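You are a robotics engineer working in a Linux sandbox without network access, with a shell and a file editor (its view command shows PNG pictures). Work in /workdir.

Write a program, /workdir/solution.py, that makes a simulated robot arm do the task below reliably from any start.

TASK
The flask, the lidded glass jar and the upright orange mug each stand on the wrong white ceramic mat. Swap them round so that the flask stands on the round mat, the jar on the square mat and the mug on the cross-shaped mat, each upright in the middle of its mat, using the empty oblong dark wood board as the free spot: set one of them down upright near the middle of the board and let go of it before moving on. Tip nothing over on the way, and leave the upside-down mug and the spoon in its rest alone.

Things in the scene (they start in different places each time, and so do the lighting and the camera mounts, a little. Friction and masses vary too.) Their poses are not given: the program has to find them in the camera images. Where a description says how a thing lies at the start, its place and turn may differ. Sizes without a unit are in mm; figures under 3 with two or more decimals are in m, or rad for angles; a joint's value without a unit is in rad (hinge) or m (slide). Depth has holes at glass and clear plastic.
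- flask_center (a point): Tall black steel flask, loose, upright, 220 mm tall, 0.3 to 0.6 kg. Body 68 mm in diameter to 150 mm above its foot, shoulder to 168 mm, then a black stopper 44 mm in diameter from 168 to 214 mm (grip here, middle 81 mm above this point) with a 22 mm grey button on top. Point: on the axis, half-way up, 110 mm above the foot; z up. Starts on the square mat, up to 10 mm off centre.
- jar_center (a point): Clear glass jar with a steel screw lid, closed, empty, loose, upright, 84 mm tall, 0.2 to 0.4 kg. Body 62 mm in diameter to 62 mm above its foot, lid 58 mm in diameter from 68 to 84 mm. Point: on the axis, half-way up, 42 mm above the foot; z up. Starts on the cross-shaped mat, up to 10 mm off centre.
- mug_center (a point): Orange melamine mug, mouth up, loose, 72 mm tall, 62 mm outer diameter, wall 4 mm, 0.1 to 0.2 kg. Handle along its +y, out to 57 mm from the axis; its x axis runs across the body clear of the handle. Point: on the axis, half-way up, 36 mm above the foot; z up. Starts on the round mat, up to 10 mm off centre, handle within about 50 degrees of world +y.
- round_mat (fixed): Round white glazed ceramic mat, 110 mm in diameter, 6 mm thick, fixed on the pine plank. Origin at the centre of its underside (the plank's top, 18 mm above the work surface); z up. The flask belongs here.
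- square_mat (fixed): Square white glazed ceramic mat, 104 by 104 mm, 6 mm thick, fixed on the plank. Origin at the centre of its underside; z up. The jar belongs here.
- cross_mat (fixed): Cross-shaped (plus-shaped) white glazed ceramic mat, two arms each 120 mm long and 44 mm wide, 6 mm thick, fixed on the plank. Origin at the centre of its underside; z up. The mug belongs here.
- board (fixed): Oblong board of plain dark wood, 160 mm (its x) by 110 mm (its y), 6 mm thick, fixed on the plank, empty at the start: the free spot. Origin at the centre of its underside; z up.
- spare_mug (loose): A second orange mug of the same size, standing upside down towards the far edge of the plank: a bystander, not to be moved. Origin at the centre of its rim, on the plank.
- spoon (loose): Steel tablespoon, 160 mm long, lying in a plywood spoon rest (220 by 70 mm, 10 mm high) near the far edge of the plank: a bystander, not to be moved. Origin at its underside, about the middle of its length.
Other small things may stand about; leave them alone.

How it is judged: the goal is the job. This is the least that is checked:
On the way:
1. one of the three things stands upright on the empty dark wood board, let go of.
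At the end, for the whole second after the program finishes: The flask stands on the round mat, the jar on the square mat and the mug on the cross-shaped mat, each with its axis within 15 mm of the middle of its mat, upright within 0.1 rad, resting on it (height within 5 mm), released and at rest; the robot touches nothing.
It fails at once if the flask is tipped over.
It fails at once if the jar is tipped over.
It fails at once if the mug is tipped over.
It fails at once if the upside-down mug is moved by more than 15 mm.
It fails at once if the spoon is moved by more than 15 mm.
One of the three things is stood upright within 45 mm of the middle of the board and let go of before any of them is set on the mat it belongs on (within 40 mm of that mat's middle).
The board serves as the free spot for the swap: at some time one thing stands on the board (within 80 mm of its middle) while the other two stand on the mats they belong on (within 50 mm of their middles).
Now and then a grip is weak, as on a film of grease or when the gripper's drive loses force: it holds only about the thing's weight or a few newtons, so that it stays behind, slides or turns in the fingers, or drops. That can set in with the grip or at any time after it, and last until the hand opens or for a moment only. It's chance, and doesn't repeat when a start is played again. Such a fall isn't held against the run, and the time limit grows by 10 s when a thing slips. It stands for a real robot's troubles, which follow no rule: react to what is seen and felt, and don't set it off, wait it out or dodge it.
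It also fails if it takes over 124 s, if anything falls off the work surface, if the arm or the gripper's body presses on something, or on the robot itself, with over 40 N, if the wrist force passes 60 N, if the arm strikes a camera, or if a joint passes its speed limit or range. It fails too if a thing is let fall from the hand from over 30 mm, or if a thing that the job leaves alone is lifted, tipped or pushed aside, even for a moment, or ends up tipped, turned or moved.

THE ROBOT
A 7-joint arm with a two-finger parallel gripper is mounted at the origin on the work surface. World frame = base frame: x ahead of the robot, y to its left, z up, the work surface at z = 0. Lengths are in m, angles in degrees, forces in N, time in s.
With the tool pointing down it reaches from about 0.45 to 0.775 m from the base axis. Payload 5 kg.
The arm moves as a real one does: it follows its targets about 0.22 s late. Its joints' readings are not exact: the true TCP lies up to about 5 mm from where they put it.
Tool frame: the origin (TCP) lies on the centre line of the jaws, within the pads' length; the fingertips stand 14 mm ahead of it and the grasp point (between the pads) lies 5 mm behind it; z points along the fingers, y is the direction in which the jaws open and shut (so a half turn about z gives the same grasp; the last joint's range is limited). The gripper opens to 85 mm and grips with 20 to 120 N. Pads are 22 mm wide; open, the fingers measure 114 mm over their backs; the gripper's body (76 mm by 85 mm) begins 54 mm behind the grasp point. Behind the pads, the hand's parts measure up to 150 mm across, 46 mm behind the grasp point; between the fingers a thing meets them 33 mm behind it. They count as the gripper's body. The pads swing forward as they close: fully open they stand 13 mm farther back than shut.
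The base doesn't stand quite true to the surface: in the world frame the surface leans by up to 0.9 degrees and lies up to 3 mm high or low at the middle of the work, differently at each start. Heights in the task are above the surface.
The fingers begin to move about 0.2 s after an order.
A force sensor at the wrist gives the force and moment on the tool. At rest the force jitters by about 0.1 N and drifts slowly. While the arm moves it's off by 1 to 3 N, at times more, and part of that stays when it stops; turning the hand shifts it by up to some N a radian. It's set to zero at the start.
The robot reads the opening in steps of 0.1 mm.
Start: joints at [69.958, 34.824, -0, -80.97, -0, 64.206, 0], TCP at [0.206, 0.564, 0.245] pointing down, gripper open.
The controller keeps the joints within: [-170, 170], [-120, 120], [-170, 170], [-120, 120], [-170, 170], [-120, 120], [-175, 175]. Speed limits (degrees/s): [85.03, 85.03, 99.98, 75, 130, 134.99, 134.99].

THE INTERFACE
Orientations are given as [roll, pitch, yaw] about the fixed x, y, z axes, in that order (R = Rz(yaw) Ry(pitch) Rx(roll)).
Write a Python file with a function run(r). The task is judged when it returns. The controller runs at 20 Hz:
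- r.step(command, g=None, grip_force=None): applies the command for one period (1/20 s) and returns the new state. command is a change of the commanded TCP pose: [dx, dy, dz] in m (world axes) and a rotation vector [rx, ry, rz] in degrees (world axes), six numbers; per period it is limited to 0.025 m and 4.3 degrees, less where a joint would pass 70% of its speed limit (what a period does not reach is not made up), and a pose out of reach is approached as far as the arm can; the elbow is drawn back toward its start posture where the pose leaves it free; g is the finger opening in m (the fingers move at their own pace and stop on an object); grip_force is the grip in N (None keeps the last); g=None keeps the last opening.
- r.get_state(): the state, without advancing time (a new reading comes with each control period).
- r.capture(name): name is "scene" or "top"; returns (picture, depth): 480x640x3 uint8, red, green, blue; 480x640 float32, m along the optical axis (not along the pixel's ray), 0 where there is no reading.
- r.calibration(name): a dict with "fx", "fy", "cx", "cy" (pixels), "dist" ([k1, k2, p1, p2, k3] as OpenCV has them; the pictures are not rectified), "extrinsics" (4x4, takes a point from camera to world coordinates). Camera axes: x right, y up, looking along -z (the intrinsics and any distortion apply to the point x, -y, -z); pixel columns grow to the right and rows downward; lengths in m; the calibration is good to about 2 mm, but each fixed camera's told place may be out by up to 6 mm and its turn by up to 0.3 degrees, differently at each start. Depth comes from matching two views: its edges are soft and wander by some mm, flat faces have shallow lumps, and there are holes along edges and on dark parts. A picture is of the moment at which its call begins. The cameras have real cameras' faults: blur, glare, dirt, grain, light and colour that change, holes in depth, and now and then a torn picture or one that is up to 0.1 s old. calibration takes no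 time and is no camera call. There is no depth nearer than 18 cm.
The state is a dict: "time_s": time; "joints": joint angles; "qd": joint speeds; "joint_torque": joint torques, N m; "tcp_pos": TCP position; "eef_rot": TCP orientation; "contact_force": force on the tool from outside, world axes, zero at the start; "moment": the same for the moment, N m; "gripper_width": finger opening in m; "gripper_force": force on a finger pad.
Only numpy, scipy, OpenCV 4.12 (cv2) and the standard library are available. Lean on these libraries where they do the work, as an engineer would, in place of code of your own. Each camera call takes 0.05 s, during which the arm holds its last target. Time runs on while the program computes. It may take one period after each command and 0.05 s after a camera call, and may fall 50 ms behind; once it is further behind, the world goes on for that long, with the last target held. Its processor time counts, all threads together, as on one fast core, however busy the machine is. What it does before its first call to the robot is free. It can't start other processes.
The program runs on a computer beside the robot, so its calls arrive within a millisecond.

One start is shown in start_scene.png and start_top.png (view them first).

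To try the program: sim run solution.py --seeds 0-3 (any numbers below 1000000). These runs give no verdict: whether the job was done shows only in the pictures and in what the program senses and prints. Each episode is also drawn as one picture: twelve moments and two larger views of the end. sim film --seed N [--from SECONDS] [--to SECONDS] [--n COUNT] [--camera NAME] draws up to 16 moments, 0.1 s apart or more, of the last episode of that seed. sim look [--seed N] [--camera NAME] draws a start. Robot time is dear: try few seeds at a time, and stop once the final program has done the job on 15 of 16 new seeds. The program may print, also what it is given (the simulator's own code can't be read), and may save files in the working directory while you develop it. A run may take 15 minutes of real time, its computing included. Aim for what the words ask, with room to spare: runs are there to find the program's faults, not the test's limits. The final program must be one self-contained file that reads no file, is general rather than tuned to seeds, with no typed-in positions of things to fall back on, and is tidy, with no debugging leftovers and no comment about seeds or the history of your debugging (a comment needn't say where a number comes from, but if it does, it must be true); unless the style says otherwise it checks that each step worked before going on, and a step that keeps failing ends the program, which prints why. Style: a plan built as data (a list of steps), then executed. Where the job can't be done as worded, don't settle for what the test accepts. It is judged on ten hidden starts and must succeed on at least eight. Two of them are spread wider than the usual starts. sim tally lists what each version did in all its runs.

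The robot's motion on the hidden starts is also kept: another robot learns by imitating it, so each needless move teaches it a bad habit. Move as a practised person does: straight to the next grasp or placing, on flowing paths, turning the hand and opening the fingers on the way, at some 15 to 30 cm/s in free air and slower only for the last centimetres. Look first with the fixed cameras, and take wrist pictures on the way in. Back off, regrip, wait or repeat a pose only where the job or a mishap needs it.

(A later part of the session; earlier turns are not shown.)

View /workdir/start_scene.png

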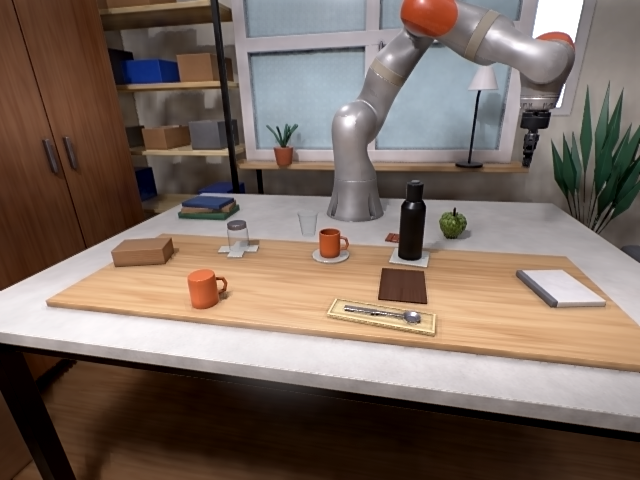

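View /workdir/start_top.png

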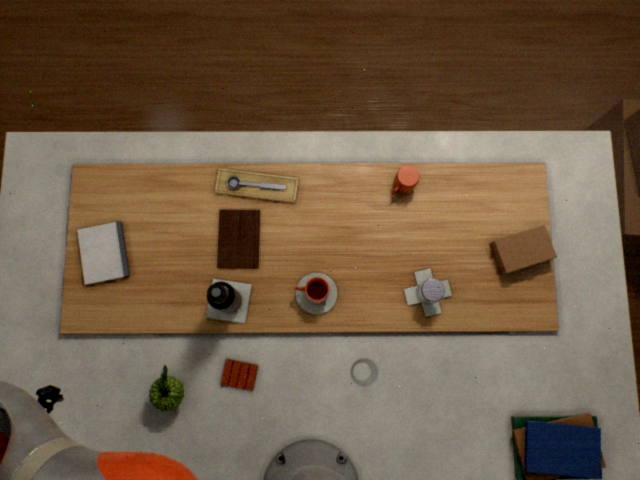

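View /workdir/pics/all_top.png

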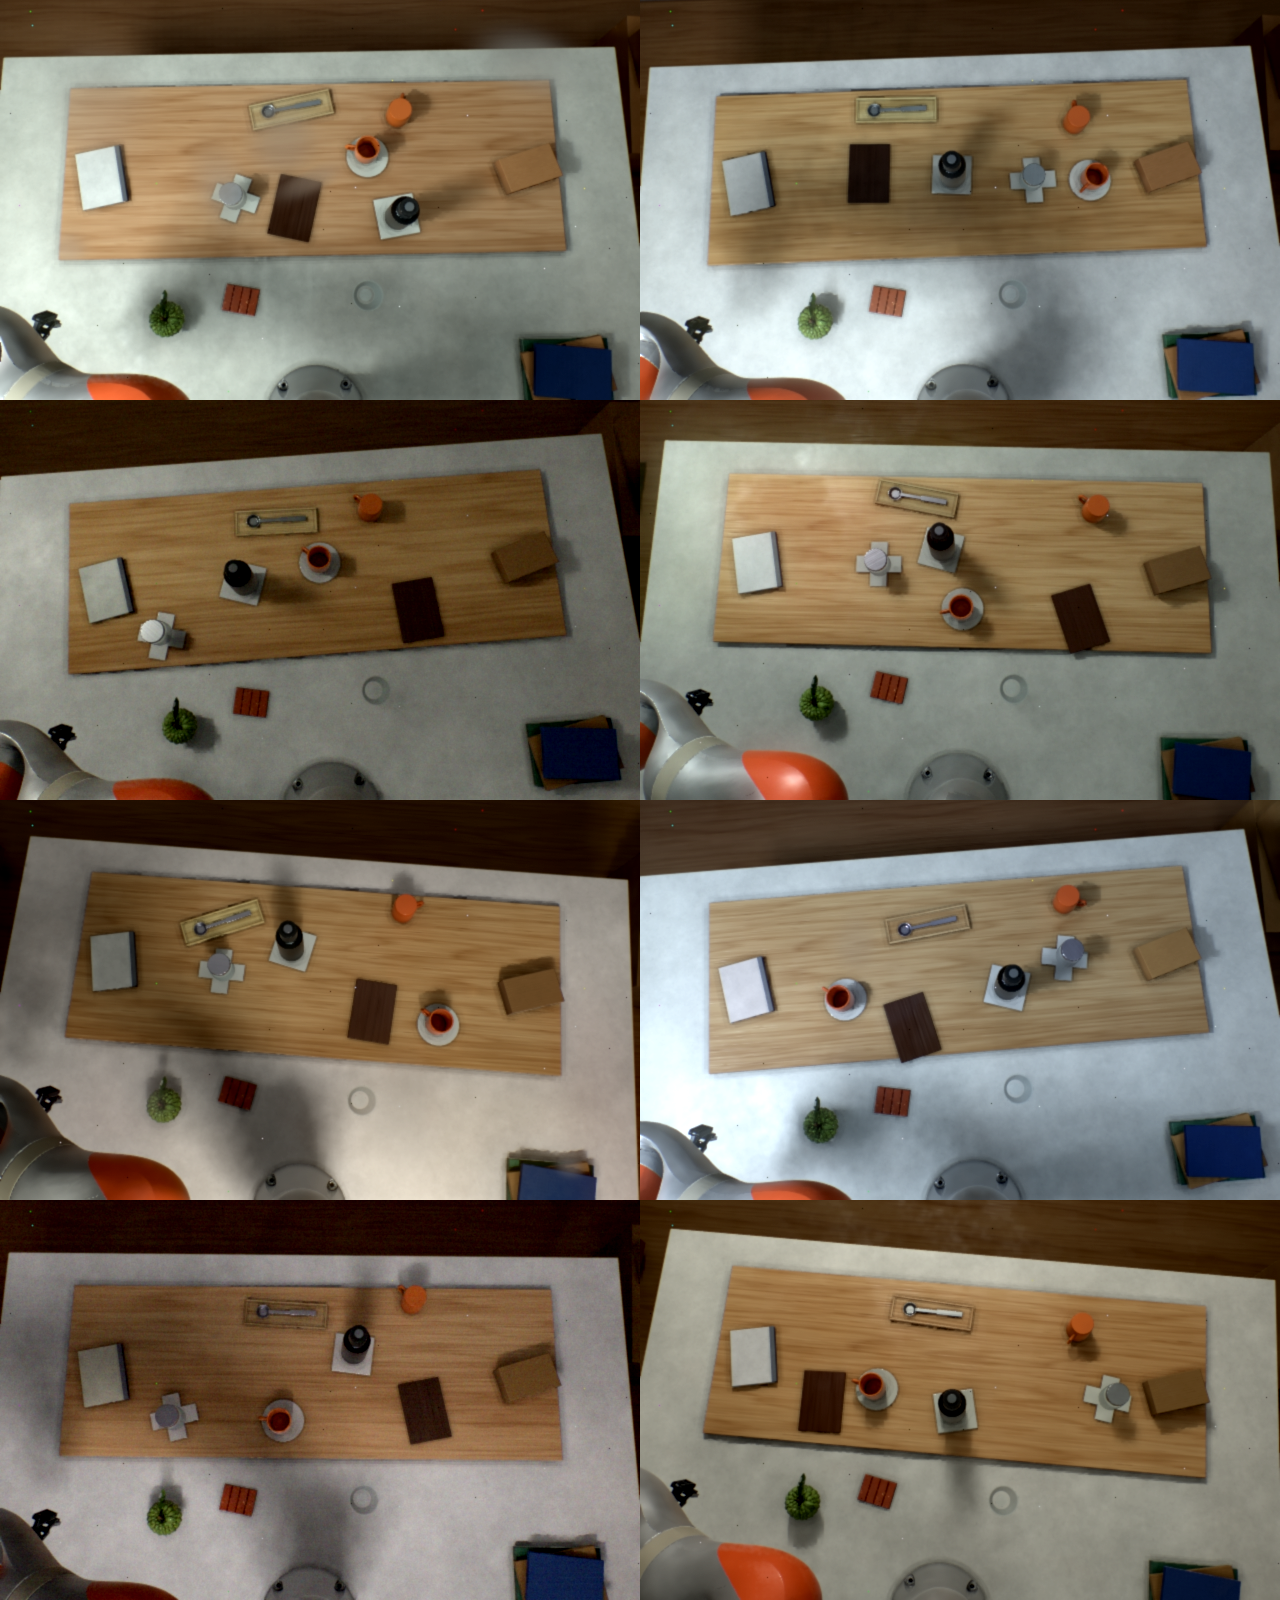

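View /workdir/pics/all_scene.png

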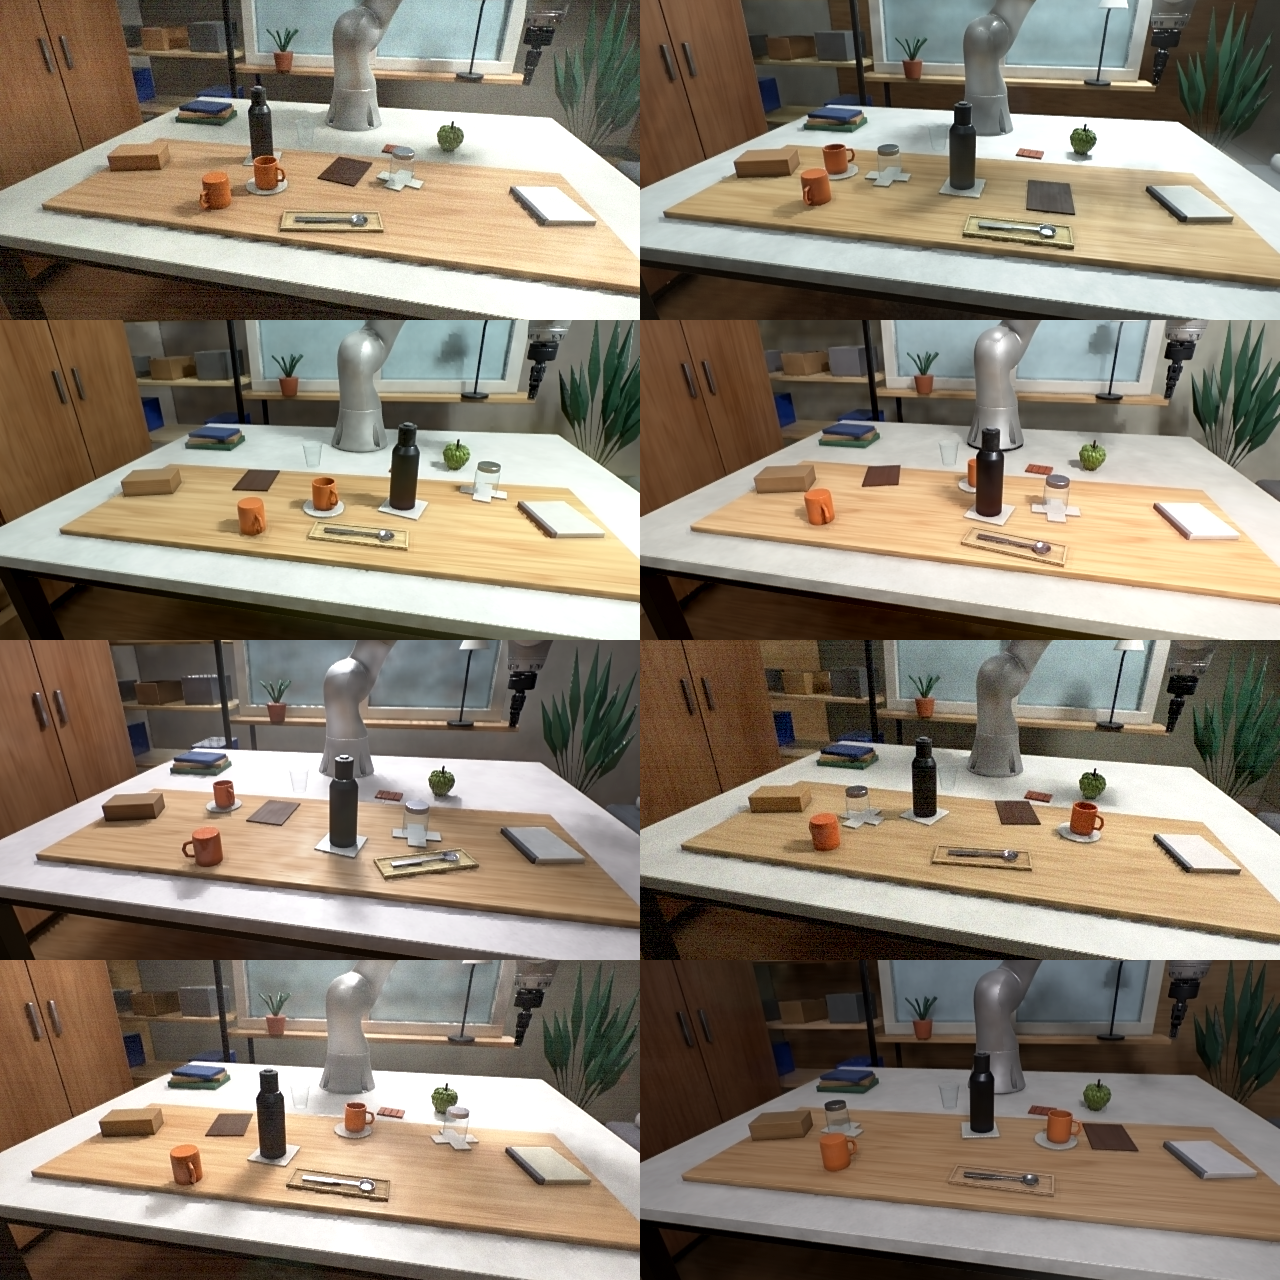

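```bash
cd /workdir; cat > v2.py <<'E'
import pickle,numpy as np,cv2
def cloud(dep,c):
    v,u=np.mgrid[:480,:640]
    p=np.stack([(u-c['cx'])/c['fx']*dep,-(v-c['cy'])/c['fy']*dep,-dep],-1)
    E=c['extrinsics'];return p@E[:3,:3].T+E[:3,3]
for n in ('top','scene'):
  rows=[]
  for i in (0,2,6):
    d=pickle.load(open(f'data/s{i}.pkl','rb'))
    im=np.mean([x[0] for x in d[n]],0).astype(np.uint8)[:,:,::-1]
    D=np.array([x[1] for x in d[n]]);D[D==0]=np.nan
    dep=np.nanmedian(D,0)
    P=cloud(dep,d[n+'_cal'])
    m=(P[...,0]>.42)&(P[...,0]<.8)&(abs(P[...,1])<.55)&(abs(P[...,2]-.018)<.02)
    A=np.c_[P[m][:,:2],np.ones(m.sum())];z=P[m][:,2];w=np.ones(len(z),bool)
    for _ in range(5):
        c=np.linalg.lstsq(A[w],z[w],rcond=None)[0];w=abs(A@c-z)<.005
    print(n,i,c,c@[.6,0,1],np.std((A@c-z)[w]),np.nanmedian(np.nanstd(D,0)[m]))
    h=P[...,2]-P[...,:2]@c[:2]-c[2]
    hv=cv2.applyColorMap(np.clip(np.nan_to_num((h+.01)/.11*255),0,255).astype(np.uint8),cv2.COLORMAP_TURBO);hv[np.isnan(h)]=0
    s=np.s_[150:350,120:480] if n=='top' else np.s_[140:340,160:520]
    rows.append(cv2.resize(np.hstack([im[s],hv[s]]),None,fx=2.4,fy=2.4,interpolation=cv2.INTER_NEAREST))
  cv2.imwrite(f'pics/d_{n}.png',np.vstack(rows))
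E
python3 v2.py 2>/dev/null
```

View /workdir/pics/d_top.png

View /workdir/pics/d_scene.png

```text
top 0 [-0.00257497  0.00959032  0.02875221] 0.027207226796652002 0.00251884657835057 0.0032316237
top 2 [0.00453653 0.01124619 0.02155521] 0.02427712230641048 0.0026128492367056824 0.0032826
top 6 [-0.01245371 -0.00123742  0.03465141] 0.027179185606461476 0.0025775127219884826 0.003237273
scene 0 [-0.00501881  0.01149767  0.0316189 ] 0.028607614251167354 0.0018410821807760922 0.002090883
scene 2 [0.00020392 0.01528164 0.01370039] 0.013822739325562584 0.001883430791178212 0.0021145756
scene 6 [-0.01176394  0.00220036  0.0241335 ] 0.017075133983698223 0.0017978839727357573 0.002028111
```

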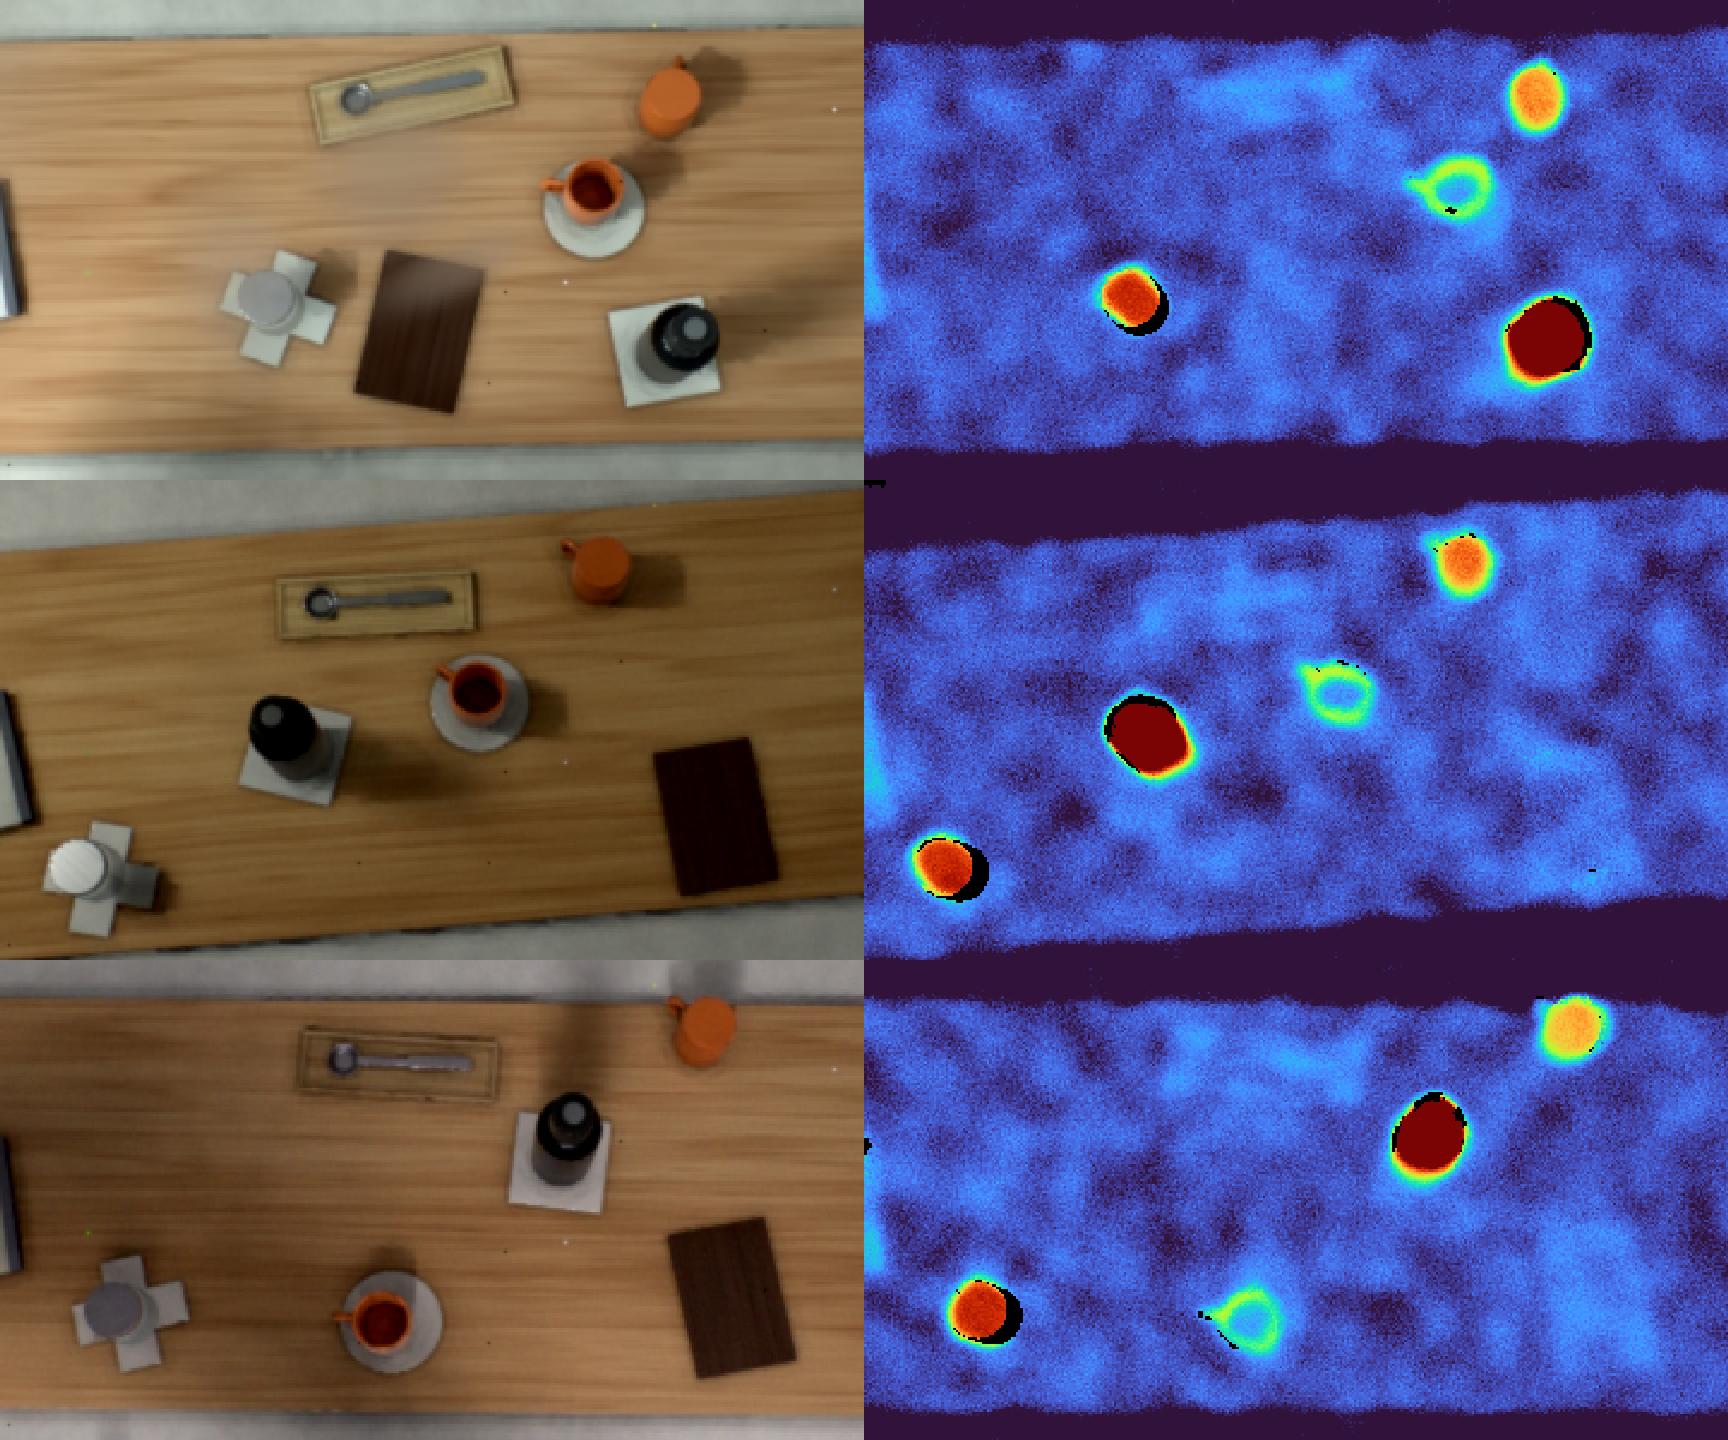

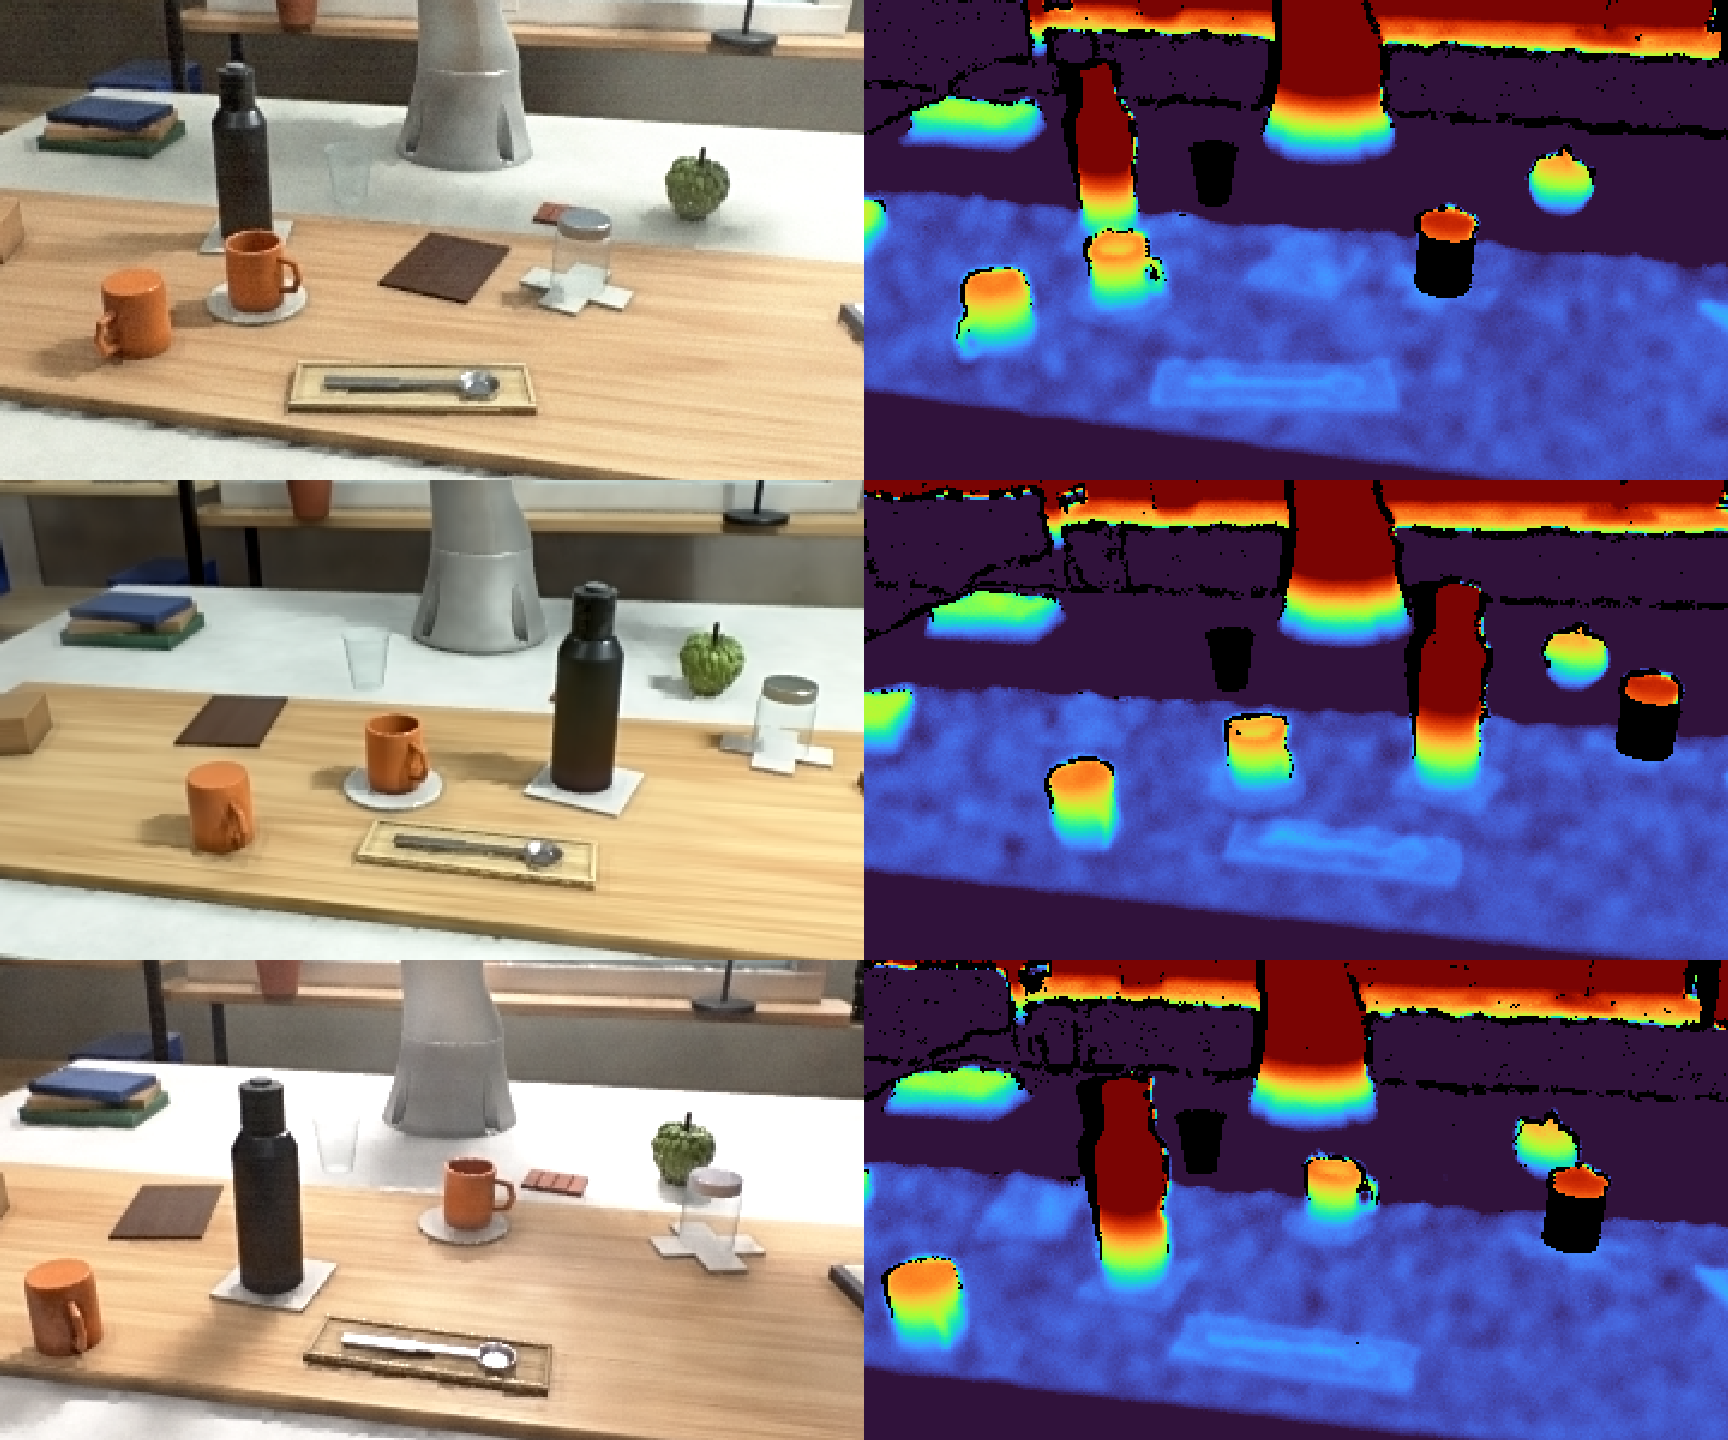

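```bash
cd /workdir; cat > dyn.py <<'E'
import numpy as np, pickle
def run(r):
    L=[];c=np.array(r.get_state()['tcp_pos'])
    def st(d,g=None,rz=0):
        nonlocal c
        c=c+d; s=r.step([*d,0,0,rz],g); L.append((c.copy(),g,s))
    for i in range(12): st(np.array([.01,0,0]))
    for i in range(16): st(np.zeros(3))
    for i in range(10): st(np.array([0,0,.008]))
    for i in range(16): st(np.zeros(3))
    for i in range(26): st(np.zeros(3),0.0)
    for i in range(26): st(np.zeros(3),0.085)
    N=50;d=np.array([.28,-.5,0]);u=np.linspace(0,1,N+1);p=10*u**3-15*u**4+6*u**5
    for i in range(N): st(d*(p[i+1]-p[i])*.999,rz=-70*(p[i+1]-p[i]))
    for i in range(20): st(np.zeros(3))
    ims={n:r.capture(n) for n in ('top','scene')}
    pickle.dump((L,ims),open('data/dyn.pkl','wb'))
E
sim run dyn.py --seeds 1; python3 - <<'E'
import pickle,numpy as np,cv2
np.set_printoptions(precision=1,suppress=True,linewidth=200)
L,ims=pickle.load(open('/workdir/data/dyn.pkl','rb'))
for i,(c,g,s) in enumerate(L):
    if i<132 or i%3==0: print(i,round(s['time_s'],2),c*1e3,s['tcp_pos']*1e3,g,round(s['gripper_width']*1e3,1),round(s['gripper_force'],1),s['contact_force'],s['eef_rot'],s['joints'][[2,6]])
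cv2.imwrite('/workdir/pics/x.png',np.hstack([ims[n][0][:,:,::-1] for n in ims]))
E
```

View /workdir/pics/x.png

```text
seed 1: ran (10.2 s)
  peaks (forces smoothed over 0.04 s; joint_speed as a share of its limit): {'wrist_N': 1.8, 'joint_speed': 0.38}
seed 1 drawn, picture: /workdir/pics/film_9_1.png
1 run
0 0.05 [215.6 563.7 245.3] [205.6 563.7 245.3] None 85.4 0.0 [-0.  -0.   0.1] [180.   0.  70.] [-0. -0.]
1 0.1 [225.6 563.7 245.3] [206.1 563.7 245.3] None 85.4 0.0 [-1.8  0.1  0.1] [-180.    0.   70.] [ 0.  -0.1]
2 0.15 [235.6 563.7 245.3] [208.6 563.8 245.4] None 85.4 0.0 [-2.2  0.6  0.1] [-180.    0.   70.] [-0.  -0.3]
3 0.2 [245.6 563.7 245.3] [213.4 563.8 245.4] None 85.4 0.0 [-1.3  0.1  0. ] [-180.    0.   70.] [-0.1 -0.8]
4 0.25 [255.6 563.7 245.3] [219.9 563.9 245.4] None 85.4 0.0 [-0.6  0.4 -0.6] [-180.    0.   70.] [-0.1 -1.4]
5 0.3 [265.6 563.7 245.3] [227.7 564.  245.4] None 85.4 0.0 [-0.7  0.3  0.2] [-180.    0.   70.] [-0.2 -2.1]
6 0.35 [275.6 563.7 245.3] [236.2 564.  245.4] None 85.4 0.0 [-0.6  0.2  0.4] [-180.    0.   70.] [-0.3 -2.8]
7 0.4 [285.6 563.7 245.3] [245.3 564.1 245.4] None 85.4 0.0 [-0.1  0.1  0.7] [-180.    0.   70.] [-0.3 -3.6]
8 0.45 [295.6 563.7 245.3] [254.8 564.1 245.4] None 85.4 0.0 [-0.5  0.2  0.3] [-180.    0.   70.] [-0.4 -4.4]
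9 0.5 [305.6 563.7 245.3] [264.4 564.2 245.4] None 85.4 0.0 [-0.2  0.8  0.5] [-180.    0.   70.] [-0.5 -5.3]
10 0.55 [315.6 563.7 245.3] [274.2 564.2 245.3] None 85.4 0.0 [0.2 1.  0.6] [-180.    0.   70.] [-0.5 -6.1]
11 0.6 [325.6 563.7 245.3] [284.  564.2 245.4] None 85.4 0.0 [ 0.1  0.4 -0.1] [-180.    0.   70.] [-0.6 -6.9]
12 0.65 [325.6 563.7 245.3] [294.  564.2 245.4] None 85.4 0.0 [ 0.1  0.4 -0.6] [-180.    0.   70.] [-0.7 -7.8]
13 0.7 [325.6 563.7 245.3] [303.4 564.2 245.4] None 85.4 0.0 [ 1.9  0.1 -0.8] [180.   -0.   69.9] [-0.7 -8.5]
14 0.75 [325.6 563.7 245.3] [310.9 564.  245.4] None 85.4 0.0 [ 2.   0.6 -1.1] [180.   -0.   69.9] [-0.7 -9.1]
15 0.8 [325.6 563.7 245.3] [316.1 563.9 245.3] None 85.4 0.0 [ 1.4 -0.1 -0. ] [180.   -0.   69.9] [-0.8 -9.5]
16 0.85 [325.6 563.7 245.3] [319.5 563.8 245.3] None 85.4 0.0 [ 0.9 -0.   0.1] [180.    0.   69.9] [-0.8 -9.8]
17 0.9 [325.6 563.7 245.3] [321.8 563.7 245.3] None 85.4 0.0 [0.7 0.4 0.1] [180.    0.   69.9] [ -0.8 -10. ]
18 0.95 [325.6 563.7 245.3] [323.2 563.7 245.3] None 85.4 0.0 [ 0.4  0.5 -0. ] [180.    0.   69.9] [ -0.8 -10.1]
19 1.0 [325.6 563.7 245.3] [324.1 563.7 245.3] None 85.4 0.0 [0.2 0.3 0.4] [180.    0.   69.9] [ -0.7 -10.2]
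20 1.05 [325.6 563.7 245.3] [324.6 563.7 245.3] None 85.4 0.0 [0.  0.  0.2] [-180.    0.   70.] [ -0.7 -10.2]
21 1.1 [325.6 563.7 245.3] [325.  563.7 245.3] None 85.4 0.0 [-0.1  0.   0.1] [-180.    0.   70.] [ -0.7 -10.2]
22 1.15 [325.6 563.7 245.3] [325.2 563.7 245.3] None 85.4 0.0 [ 0.1  0.2 -0. ] [180.   0.  70.] [ -0.7 -10.2]
23 1.2 [325.6 563.7 245.3] [325.4 563.7 245.3] None 85.4 0.0 [-0.   0.3  0. ] [180.   0.  70.] [ -0.7 -10.3]
24 1.25 [325.6 563.7 245.3] [325.5 563.7 245.3] None 85.4 0.0 [0.1 0.1 0.2] [180.   0.  70.] [ -0.7 -10.3]
25 1.3 [325.6 563.7 245.3] [325.5 563.7 245.3] None 85.4 0.0 [0.  0.1 0.3] [180.   0.  70.] [ -0.7 -10.3]
26 1.35 [325.6 563.7 245.3] [325.6 563.7 245.3] None 85.4 0.0 [0.1 0.1 0.2] [180.   0.  70.] [ -0.7 -10.2]
27 1.4 [325.6 563.7 245.3] [325.6 563.7 245.3] None 85.4 0.0 [0.  0.1 0.4] [180.   0.  70.] [ -0.6 -10.2]
28 1.45 [325.6 563.7 253.3] [325.6 563.7 245.3] None 85.4 0.0 [0.1 0.3 0.2] [180.   0.  70.] [ -0.6 -10.2]
29 1.5 [325.6 563.7 261.3] [325.6 563.6 245.7] None 85.4 0.0 [ 0.  -0.  -1.3] [-180.    0.   70.] [ -0.6 -10.2]
30 1.55 [325.6 563.7 269.3] [325.5 563.6 247.7] None 85.4 0.0 [ 0.3  0.4 -1.4] [-180.    0.   70.] [ -0.6 -10.2]
31 1.6 [325.6 563.7 277.3] [325.6 563.6 251.6] None 85.4 0.0 [-0.2  0.7 -1.9] [-180.    0.   70.] [ -0.6 -10.2]
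32 1.65 [325.6 563.7 285.3] [325.6 563.6 256.8] None 85.4 0.0 [-0.3  0.8 -1. ] [-180.    0.   70.] [ -0.6 -10.2]
33 1.7 [325.6 563.7 293.3] [325.6 563.7 263. ] None 85.4 0.0 [-0.3 -0.2 -0.8] [-180.    0.   70.] [ -0.6 -10.2]
34 1.75 [325.6 563.7 301.3] [325.7 563.8 269.8] None 85.4 0.0 [-0.2  0.3 -0.7] [-180.    0.   70.] [ -0.6 -10.2]
35 1.8 [325.6 563.7 309.3] [325.7 563.8 277.1] None 85.4 0.0 [-0.5  0.7  0.3] [-180.    0.   70.] [ -0.6 -10.2]
36 1.85 [325.6 563.7 317.3] [325.7 563.9 284.7] None 85.4 0.0 [0.4 0.5 1. ] [-180.    0.   70.] [ -0.6 -10.2]
37 1.9 [325.6 563.7 325.3] [325.8 563.9 292.4] None 85.4 0.0 [0.5 0.3 0.4] [-180.    0.   70.] [ -0.5 -10.2]
38 1.95 [325.6 563.7 325.3] [325.8 563.9 300.2] None 85.4 0.0 [ 0.8  0.6 -0.4] [-180.    0.   70.] [ -0.5 -10.2]
39 2.0 [325.6 563.7 325.3] [325.8 564.  307.7] None 85.4 0.0 [0.2 0.3 1.3] [180.  -0.  70.] [ -0.5 -10.2]
40 2.05 [325.6 563.7 325.3] [325.8 564.  313.6] None 85.4 0.0 [0.1 0.4 1.6] [180.  -0.  70.] [ -0.5 -10.2]
41 2.1 [325.6 563.7 325.3] [325.8 563.9 317.7] None 85.4 0.0 [0.1 0.3 1.1] [180.  -0.  70.] [ -0.5 -10.2]
42 2.15 [325.6 563.7 325.3] [325.7 563.9 320.5] None 85.4 0.0 [-0.   0.6  0.5] [180.  -0.  70.] [ -0.5 -10.2]
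43 2.2 [325.6 563.7 325.3] [325.7 563.8 322.3] None 85.4 0.0 [ 0.3  0.2 -0. ] [180.  -0.  70.] [ -0.5 -10.2]
44 2.25 [325.6 563.7 325.3] [325.7 563.8 323.4] None 85.4 0.0 [0.4 0.3 0.1] [180.  -0.  70.] [ -0.5 -10.1]
45 2.3 [325.6 563.7 325.3] [325.7 563.7 324.1] None 85.4 0.0 [0.4 0.5 0.1] [180.  -0.  70.] [ -0.5 -10.1]
46 2.35 [325.6 563.7 325.3] [325.6 563.7 324.6] None 85.4 0.0 [ 0.1  0.3 -0. ] [180.  -0.  70.] [ -0.5 -10.1]
47 2.4 [325.6 563.7 325.3] [325.6 563.7 324.8] None 85.4 0.0 [-0.   0.3  0.1] [180.  -0.  70.] [ -0.5 -10.1]
48 2.45 [325.6 563.7 325.3] [325.6 563.7 325. ] None 85.4 0.0 [ 0.1  0.4 -0.1] [180.  -0.  70.] [ -0.4 -10.1]
49 2.5 [325.6 563.7 325.3] [325.6 563.7 325.1] None 85.4 0.0 [ 0.   0.4 -0.1] [180.  -0.  70.] [ -0.4 -10.1]
50 2.55 [325.6 563.7 325.3] [325.6 563.7 325.2] None 85.4 0.0 [-0.   0.4 -0.2] [180.  -0.  70.] [ -0.4 -10.1]
51 2.6 [325.6 563.7 325.3] [325.6 563.7 325.3] None 85.4 0.0 [-0.   0.4 -0.4] [-180.   -0.   70.] [ -0.4 -10.1]
52 2.65 [325.6 563.7 325.3] [325.6 563.7 325.3] None 85.4 0.0 [-0.1  0.5 -0.1] [180.   0.  70.] [ -0.4 -10.1]
53 2.7 [325.6 563.7 325.3] [325.6 563.7 325.3] None 85.4 0.0 [-0.1  0.5 -0.2] [180.   0.  70.] [ -0.4 -10.1]
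54 2.75 [325.6 563.7 325.3] [325.6 563.7 325.3] 0.0 85.4 0.0 [ 0.1  0.4 -0.2] [180.   0.  70.] [ -0.4 -10.1]
55 2.8 [325.6 563.7 325.3] [325.6 563.7 325.3] 0.0 85.4 0.0 [-0.   0.4 -0.2] [180.   0.  70.] [ -0.4 -10.1]
56 2.85 [325.6 563.7 325.3] [325.6 563.7 325.3] 0.0 85.4 0.0 [ 0.1  0.5 -0.1] [-180.    0.   70.] [ -0.4 -10.1]
57 2.9 [325.6 563.7 325.3] [325.6 563.7 325.3] 0.0 85.4 0.0 [-0.1  0.4 -0.4] [180.   0.  70.] [ -0.4 -10.1]
58 2.95 [325.6 563.7 325.3] [325.6 563.7 325.3] 0.0 79.9 0.0 [ 0.   0.5 -0.3] [180.   0.  70.] [ -0.4 -10.1]
59 3.0 [325.6 563.7 325.3] [325.6 563.7 325.3] 0.0 73.2 0.0 [-0.3  0.5 -0.1] [-180.    0.   70.] [ -0.4 -10.1]
60 3.05 [325.6 563.7 325.3] [325.6 563.7 325.3] 0.0 66.3 0.0 [-0.1  0.4 -0.3] [-180.    0.   70.] [ -0.3 -10.1]
61 3.1 [325.6 563.7 325.3] [325.6 563.7 325.3] 0.0 59.0 0.0 [-0.2  0.5 -0.1] [180.   0.  70.] [ -0.3 -10.1]
62 3.15 [325.6 563.7 325.3] [325.6 563.7 325.3] 0.0 51.5 0.0 [ 0.   0.4 -0.2] [180.   0.  70.] [ -0.3 -10.1]
63 3.2 [325.6 563.7 325.3] [325.6 563.7 325.3] 0.0 43.9 0.0 [ 0.   0.6 -0.2] [180.   0.  70.] [ -0.3 -10.1]
64 3.25 [325.6 563.7 325.3] [325.6 563.7 325.3] 0.0 36.2 0.0 [ 0.1  0.5 -0.3] [-180.    0.   70.] [ -0.3 -10.1]
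65 3.3 [325.6 563.7 325.3] [325.6 563.7 325.3] 0.0 28.2 0.0 [-0.3  0.2 -0.2] [180.   0.  70.] [ -0.3 -10.1]
66 3.35 [325.6 563.7 325.3] [325.6 563.7 325.3] 0.0 20.2 0.0 [-0.1  0.2 -0.1] [-180.    0.   70.] [ -0.3 -10.1]
67 3.4 [325.6 563.7 325.3] [325.6 563.7 325.3] 0.0 12.2 0.0 [-0.   0.5 -0.1] [180.   0.  70.] [ -0.3 -10.1]
68 3.45 [325.6 563.7 325.3] [325.6 563.7 325.3] 0.0 4.6 0.0 [-0.1  0.6 -0.3] [180.   0.  70.] [ -0.3 -10.1]
69 3.5 [325.6 563.7 325.3] [325.6 563.7 325.3] 0.0 0.2 0.0 [-0.   0.6 -0.3] [180.   0.  70.] [ -0.3 -10.1]
70 3.55 [325.6 563.7 325.3] [325.6 563.7 325.3] 0.0 0.0 0.0 [ 0.1  0.6 -0.2] [-180.    0.   70.] [ -0.3 -10.1]
71 3.6 [325.6 563.7 325.3] [325.6 563.7 325.3] 0.0 0.0 0.0 [-0.   0.5 -0.4] [180.   0.  70.] [ -0.3 -10.1]
72 3.65 [325.6 563.7 325.3] [325.6 563.7 325.3] 0.0 0.0 0.0 [-0.1  0.4 -0.3] [180.   0.  70.] [ -0.3 -10.1]
73 3.7 [325.6 563.7 325.3] [325.6 563.7 325.3] 0.0 0.0 0.0 [-0.   0.4 -0.2] [180.   0.  70.] [ -0.3 -10.1]
74 3.75 [325.6 563.7 325.3] [325.6 563.7 325.3] 0.0 0.0 0.0 [ 0.1  0.5 -0.3] [180.   0.  70.] [ -0.3 -10.1]
75 3.8 [325.6 563.7 325.3] [325.6 563.7 325.3] 0.0 0.0 0.0 [ 0.   0.5 -0.3] [180.   0.  70.] [ -0.3 -10.1]
76 3.85 [325.6 563.7 325.3] [325.6 563.7 325.3] 0.0 0.0 0.0 [ 0.   0.5 -0.3] [180.   0.  70.] [ -0.3 -10.1]
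77 3.9 [325.6 563.7 325.3] [325.6 563.7 325.3] 0.0 0.0 0.0 [-0.2  0.5 -0.2] [180.   0.  70.] [ -0.2 -10.1]
78 3.95 [325.6 563.7 325.3] [325.6 563.7 325.3] 0.0 0.0 0.0 [ 0.   0.4 -0.3] [180.   0.  70.] [ -0.2 -10.1]
79 4.0 [325.6 563.7 325.3] [325.6 563.7 325.3] 0.0 0.0 0.0 [-0.   0.6 -0.2] [180.   0.  70.] [ -0.2 -10.1]
80 4.05 [325.6 563.7 325.3] [325.6 563.7 325.3] 0.085 0.0 0.0 [-0.2  0.5 -0.3] [180.   0.  70.] [ -0.2 -10.1]
81 4.1 [325.6 563.7 325.3] [325.6 563.6 325.3] 0.085 0.0 0.0 [-0.2  0.5 -0.4] [180.   0.  70.] [ -0.2 -10.1]
82 4.15 [325.6 563.7 325.3] [325.6 563.7 325.3] 0.085 0.0 0.0 [ 0.   0.5 -0.3] [180.   0.  70.] [ -0.2 -10.1]
83 4.2 [325.6 563.7 325.3] [325.6 563.7 325.3] 0.085 0.0 0.0 [-0.1  0.4 -0.3] [180.   0.  70.] [ -0.2 -10.1]
84 4.25 [325.6 563.7 325.3] [325.6 563.7 325.3] 0.085 5.9 0.0 [-0.1  0.4 -0.3] [180.   0.  70.] [ -0.2 -10.1]
85 4.3 [325.6 563.7 325.3] [325.6 563.7 325.3] 0.085 13.3 0.0 [-0.2  0.5 -0.2] [180.   0.  70.] [ -0.2 -10. ]
86 4.35 [325.6 563.7 325.3] [325.6 563.7 325.3] 0.085 20.8 0.0 [-0.3  0.6 -0.1] [180.   0.  70.] [ -0.2 -10. ]
87 4.4 [325.6 563.7 325.3] [325.6 563.7 325.3] 0.085 28.3 0.0 [-0.1  0.4 -0.2] [180.   0.  70.] [ -0.2 -10. ]
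88 4.45 [325.6 563.7 325.3] [325.6 563.7 325.3] 0.085 35.8 0.0 [-0.2  0.4 -0.3] [-180.    0.   70.] [ -0.2 -10. ]
89 4.5 [325.6 563.7 325.3] [325.6 563.7 325.3] 0.085 43.2 0.0 [-0.   0.6  0. ] [180.   0.  70.] [ -0.2 -10. ]
90 4.55 [325.6 563.7 325.3] [325.6 563.7 325.3] 0.085 50.7 0.0 [-0.2  0.5 -0.2] [180.   0.  70.] [ -0.2 -10. ]
91 4.6 [325.6 563.7 325.3] [325.6 563.7 325.3] 0.085 58.1 0.0 [ 0.   0.5 -0.4] [180.   0.  70.] [ -0.2 -10. ]
92 4.65 [325.6 563.7 325.3] [325.6 563.7 325.3] 0.085 65.3 0.0 [-0.1  0.3 -0.3] [-180.    0.   70.] [ -0.2 -10. ]
93 4.7 [325.6 563.7 325.3] [325.6 563.7 325.3] 0.085 72.2 0.0 [-0.3  0.5 -0.3] [-180.    0.   70.] [ -0.2 -10. ]
94 4.75 [325.6 563.7 325.3] [325.6 563.7 325.3] 0.085 79.0 0.0 [-0.1  0.7 -0.3] [180.   0.  70.] [ -0.2 -10. ]
95 4.8 [325.6 563.7 325.3] [325.6 563.7 325.3] 0.085 84.5 0.0 [-0.   0.7 -0.1] [-180.    0.   70.] [ -0.2 -10. ]
96 4.85 [325.6 563.7 325.3] [325.6 563.7 325.3] 0.085 84.9 0.0 [ 0.   0.6 -0.4] [180.   0.  70.] [ -0.2 -10. ]
97 4.9 [325.6 563.7 325.3] [325.6 563.7 325.3] 0.085 84.9 0.0 [-0.2  0.5 -0.2] [180.   0.  70.] [ -0.2 -10. ]
98 4.95 [325.6 563.7 325.3] [325.6 563.7 325.3] 0.085 84.9 0.0 [-0.1  0.4 -0.3] [180.   0.  70.] [ -0.2 -10. ]
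99 5.0 [325.6 563.7 325.3] [325.6 563.7 325.3] 0.085 84.9 0.0 [-0.2  0.4 -0.3] [-180.    0.   70.] [ -0.2 -10. ]
100 5.05 [325.6 563.7 325.3] [325.6 563.7 325.3] 0.085 84.9 0.0 [-0.2  0.5 -0.3] [180.   0.  70.] [ -0.2 -10. ]
101 5.1 [325.6 563.7 325.3] [325.6 563.7 325.3] 0.085 84.9 0.0 [-0.1  0.7 -0.6] [-180.    0.   70.] [ -0.2 -10. ]
102 5.15 [325.6 563.7 325.3] [325.6 563.7 325.3] 0.085 84.9 0.0 [-0.2  0.5 -0.2] [180.   0.  70.] [ -0.2 -10. ]
103 5.2 [325.6 563.7 325.3] [325.6 563.7 325.3] 0.085 84.9 0.0 [-0.1  0.6 -0.4] [180.   0.  70.] [ -0.1 -10. ]
104 5.25 [325.6 563.7 325.3] [325.6 563.7 325.3] 0.085 84.9 0.0 [-0.3  0.4 -0.4] [180.   0.  70.] [ -0.1 -10. ]
105 5.3 [325.6 563.7 325.3] [325.6 563.7 325.3] 0.085 84.9 0.0 [-0.1  0.4 -0.3] [180.  -0.  70.] [ -0.1 -10. ]
106 5.35 [325.6 563.6 325.3] [325.6 563.7 325.3] None 84.9 0.0 [-0.1  0.5 -0.4] [180.   0.  70.] [ -0.1 -10. ]
107 5.4 [325.8 563.4 325.3] [325.6 563.7 325.3] None 84.9 0.0 [-0.1  0.4 -0.3] [-180.    0.   70.] [ -0.1 -10. ]
108 5.45 [326.2 562.7 325.3] [325.6 563.6 325.3] None 84.9 0.0 [-0.2  0.4 -0.3] [180.  -0.  70.] [ -0.1 -10. ]
109 5.5 [326.9 561.4 325.3] [325.7 563.5 325.3] None 84.9 0.0 [-0.2  0.4 -0.3] [180.   -0.   69.9] [ -0.1 -10. ]
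110 5.55 [328.  559.4 325.3] [325.8 563.3 325.3] None 84.9 0.0 [-0.1  0.6 -0.1] [-180.    -0.    69.9] [ -0.1 -10. ]
111 5.6 [329.6 556.5 325.3] [326.1 562.7 325.3] None 84.9 0.0 [-0.5  1.  -0.3] [-180.    -0.    69.8] [ -0.2 -10. ]
112 5.65 [331.8 552.7 325.3] [326.7 561.7 325.3] None 84.9 0.0 [-0.3  0.8 -0.5] [-180.    -0.    69.7] [-0.2 -9.9]
113 5.7 [334.5 547.8 325.3] [327.5 560.1 325.2] None 84.9 0.0 [-0.5  0.6 -0.4] [-180.     0.    69.5] [-0.2 -9.9]
114 5.75 [337.8 541.8 325.3] [328.8 557.9 325.3] None 84.9 0.0 [-0.2  1.5 -0.1] [-180.     0.    69.1] [-0.3 -9.8]
115 5.8 [341.8 534.7 325.3] [330.6 554.8 325.3] None 84.9 0.0 [-0.2  0.8 -0.2] [-180.     0.    68.7] [-0.4 -9.7]
116 5.85 [346.4 526.5 325.3] [332.8 550.9 325.3] None 84.9 0.0 [-0.6  0.9 -0.2] [-180.     0.    68.2] [-0.6 -9.5]
117 5.9 [351.7 517.1 325.3] [335.6 546.  325.3] None 84.9 0.0 [-1.   1.5 -0.1] [-180.     0.    67.5] [-0.7 -9.3]
118 5.95 [357.6 506.5 325.3] [339.  540.1 325.3] None 84.9 0.0 [-1.2  1.2 -0.5] [-180.     0.    66.6] [-1.  -9.1]
119 6.0 [364.1 494.9 325.3] [343.  533.1 325.3] None 84.9 0.0 [-1.3  0.2  0.4] [180.    0.   65.7] [-1.2 -8.9]
120 6.05 [371.2 482.2 325.3] [347.6 525.  325.3] None 84.9 0.0 [-0.1  0.4  0.7] [180.    0.   64.5] [-1.5 -8.6]
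121 6.1 [378.9 468.5 325.3] [352.9 515.8 325.4] None 84.9 0.0 [-0.8  1.4 -0. ] [180.    0.   63.2] [-1.9 -8.3]
122 6.15 [387.1 453.8 325.3] [358.8 505.5 325.4] None 84.9 0.0 [-0.2  1.4 -0.1] [180.    0.   61.8] [-2.3 -8. ]
123 6.2 [395.8 438.3 325.3] [365.4 494.2 325.4] None 84.9 0.0 [-1.1  1.9  0.5] [180.    0.   60.2] [-2.7 -7.6]
124 6.25 [404.9 422.  325.3] [372.5 481.8 325.4] None 84.9 0.0 [-0.5  1.8  0.7] [180.    0.   58.5] [-3.2 -7.3]
125 6.3 [414.4 405.1 325.3] [380.2 468.5 325.4] None 84.9 0.0 [-0.1  0.8 -0.6] [180.    0.   56.6] [-3.7 -7. ]
126 6.35 [424.2 387.6 325.3] [388.3 454.2 325.4] None 84.9 0.0 [-1.2  0.7 -0.6] [180.    0.   54.6] [-4.3 -6.6]
127 6.4 [434.3 369.6 325.3] [397.  439.1 325.4] None 84.9 0.0 [-0.4  1.9  0.5] [180.    0.   52.5] [-4.9 -6.3]
128 6.45 [444.6 351.2 325.3] [406.1 423.2 325.4] None 84.9 0.0 [ 0.1  0.5 -0.7] [180.    0.   50.2] [-5.5 -6. ]
129 6.5 [455.  332.6 325.3] [415.5 406.7 325.4] None 84.9 0.0 [-0.3 -0.1 -0.6] [180.    0.   47.9] [-6.2 -5.7]
130 6.55 [465.5 313.9 325.3] [425.3 389.6 325.4] None 84.9 0.0 [-0.7  1.6  0.8] [180.    0.   45.5] [-6.9 -5.4]
131 6.6 [476.  295.2 325.3] [435.3 372.  325.4] None 84.9 0.0 [-0.6  0.6 -0.7] [180.   0.  43.] [-7.6 -5.1]
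132 6.65 [486.4 276.6 325.3] [445.4 354.  325.4] None 84.9 0.0 [-0.5 -0.6 -0. ] [180.    0.   40.5] [-8.3 -4.9]
135 6.8 [516.5 222.7 325.3] [476.3 299.2 325.3] None 84.9 0.0 [-1.1  0.7 -1.6] [180.    0.   32.8] [-10.5  -4.2]
138 6.95 [543.8 174.  325.3] [506.5 245.2 325.3] None 84.9 0.0 [-2.   0.1  0.4] [180.    0.   25.2] [-12.6  -3.7]
141 7.1 [566.8 132.9 325.3] [534.3 195.  325.3] None 84.9 0.0 [-0.9  0.   0.4] [-180.     0.    18.1] [-14.2  -3. ]
144 7.25 [584.5 101.3 325.3] [558.3 151.3 325.3] None 84.9 0.0 [-0.5 -1.  -0.3] [-180.    0.   12.] [-15.4  -2.3]
147 7.4 [596.5  80.  325.3] [577.4 116.1 325.4] None 84.9 0.0 [-0.4 -1.3  0.1] [180.    0.    7.1] [-16.   -1.5]
150 7.55 [602.9  68.4 325.3] [591.1  90.6 325.4] None 84.9 0.0 [-0.7 -1.4 -0. ] [180.   -0.    3.6] [-16.1  -0.8]
153 7.7 [605.2  64.5 325.3] [599.6  74.9 325.3] None 84.9 0.0 [-0.5 -0.9  0.2] [180.   -0.    1.5] [-15.8  -0.1]
156 7.85 [605.3  64.2 325.3] [603.6  67.5 325.3] None 84.9 0.0 [-1.   0.1 -0. ] [180.    0.    0.4] [-15.2   0.4]
159 8.0 [605.3  64.2 325.3] [604.9  65.  325.3] None 84.9 0.0 [-0.6 -0.   0.4] [180.    0.    0.1] [-14.5   0.8]
162 8.15 [605.3  64.2 325.3] [605.2  64.4 325.3] None 84.9 0.0 [-0.7  0.1  0.3] [180.   0.  -0.] [-13.7   1.1]
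165 8.3 [605.3  64.2 325.3] [605.3  64.2 325.3] None 84.9 0.0 [-0.8  0.1  0.3] [180.   0.  -0.] [-13.    1.4]
168 8.45 [605.3  64.2 325.3] [605.3  64.2 325.3] None 84.9 0.0 [-0.7  0.2  0.1] [-180.    0.   -0.] [-12.2   1.6]
171 8.6 [605.3  64.2 325.3] [605.3  64.2 325.3] None 84.9 0.0 [-0.8  0.3  0.2] [180.   0.  -0.] [-11.6   1.9]
174 8.75 [605.3  64.2 325.3] [605.3  64.2 325.3] None 84.9 0.0 [-0.7  0.1  0.3] [-180.    0.   -0.] [-10.9   2.1]
```

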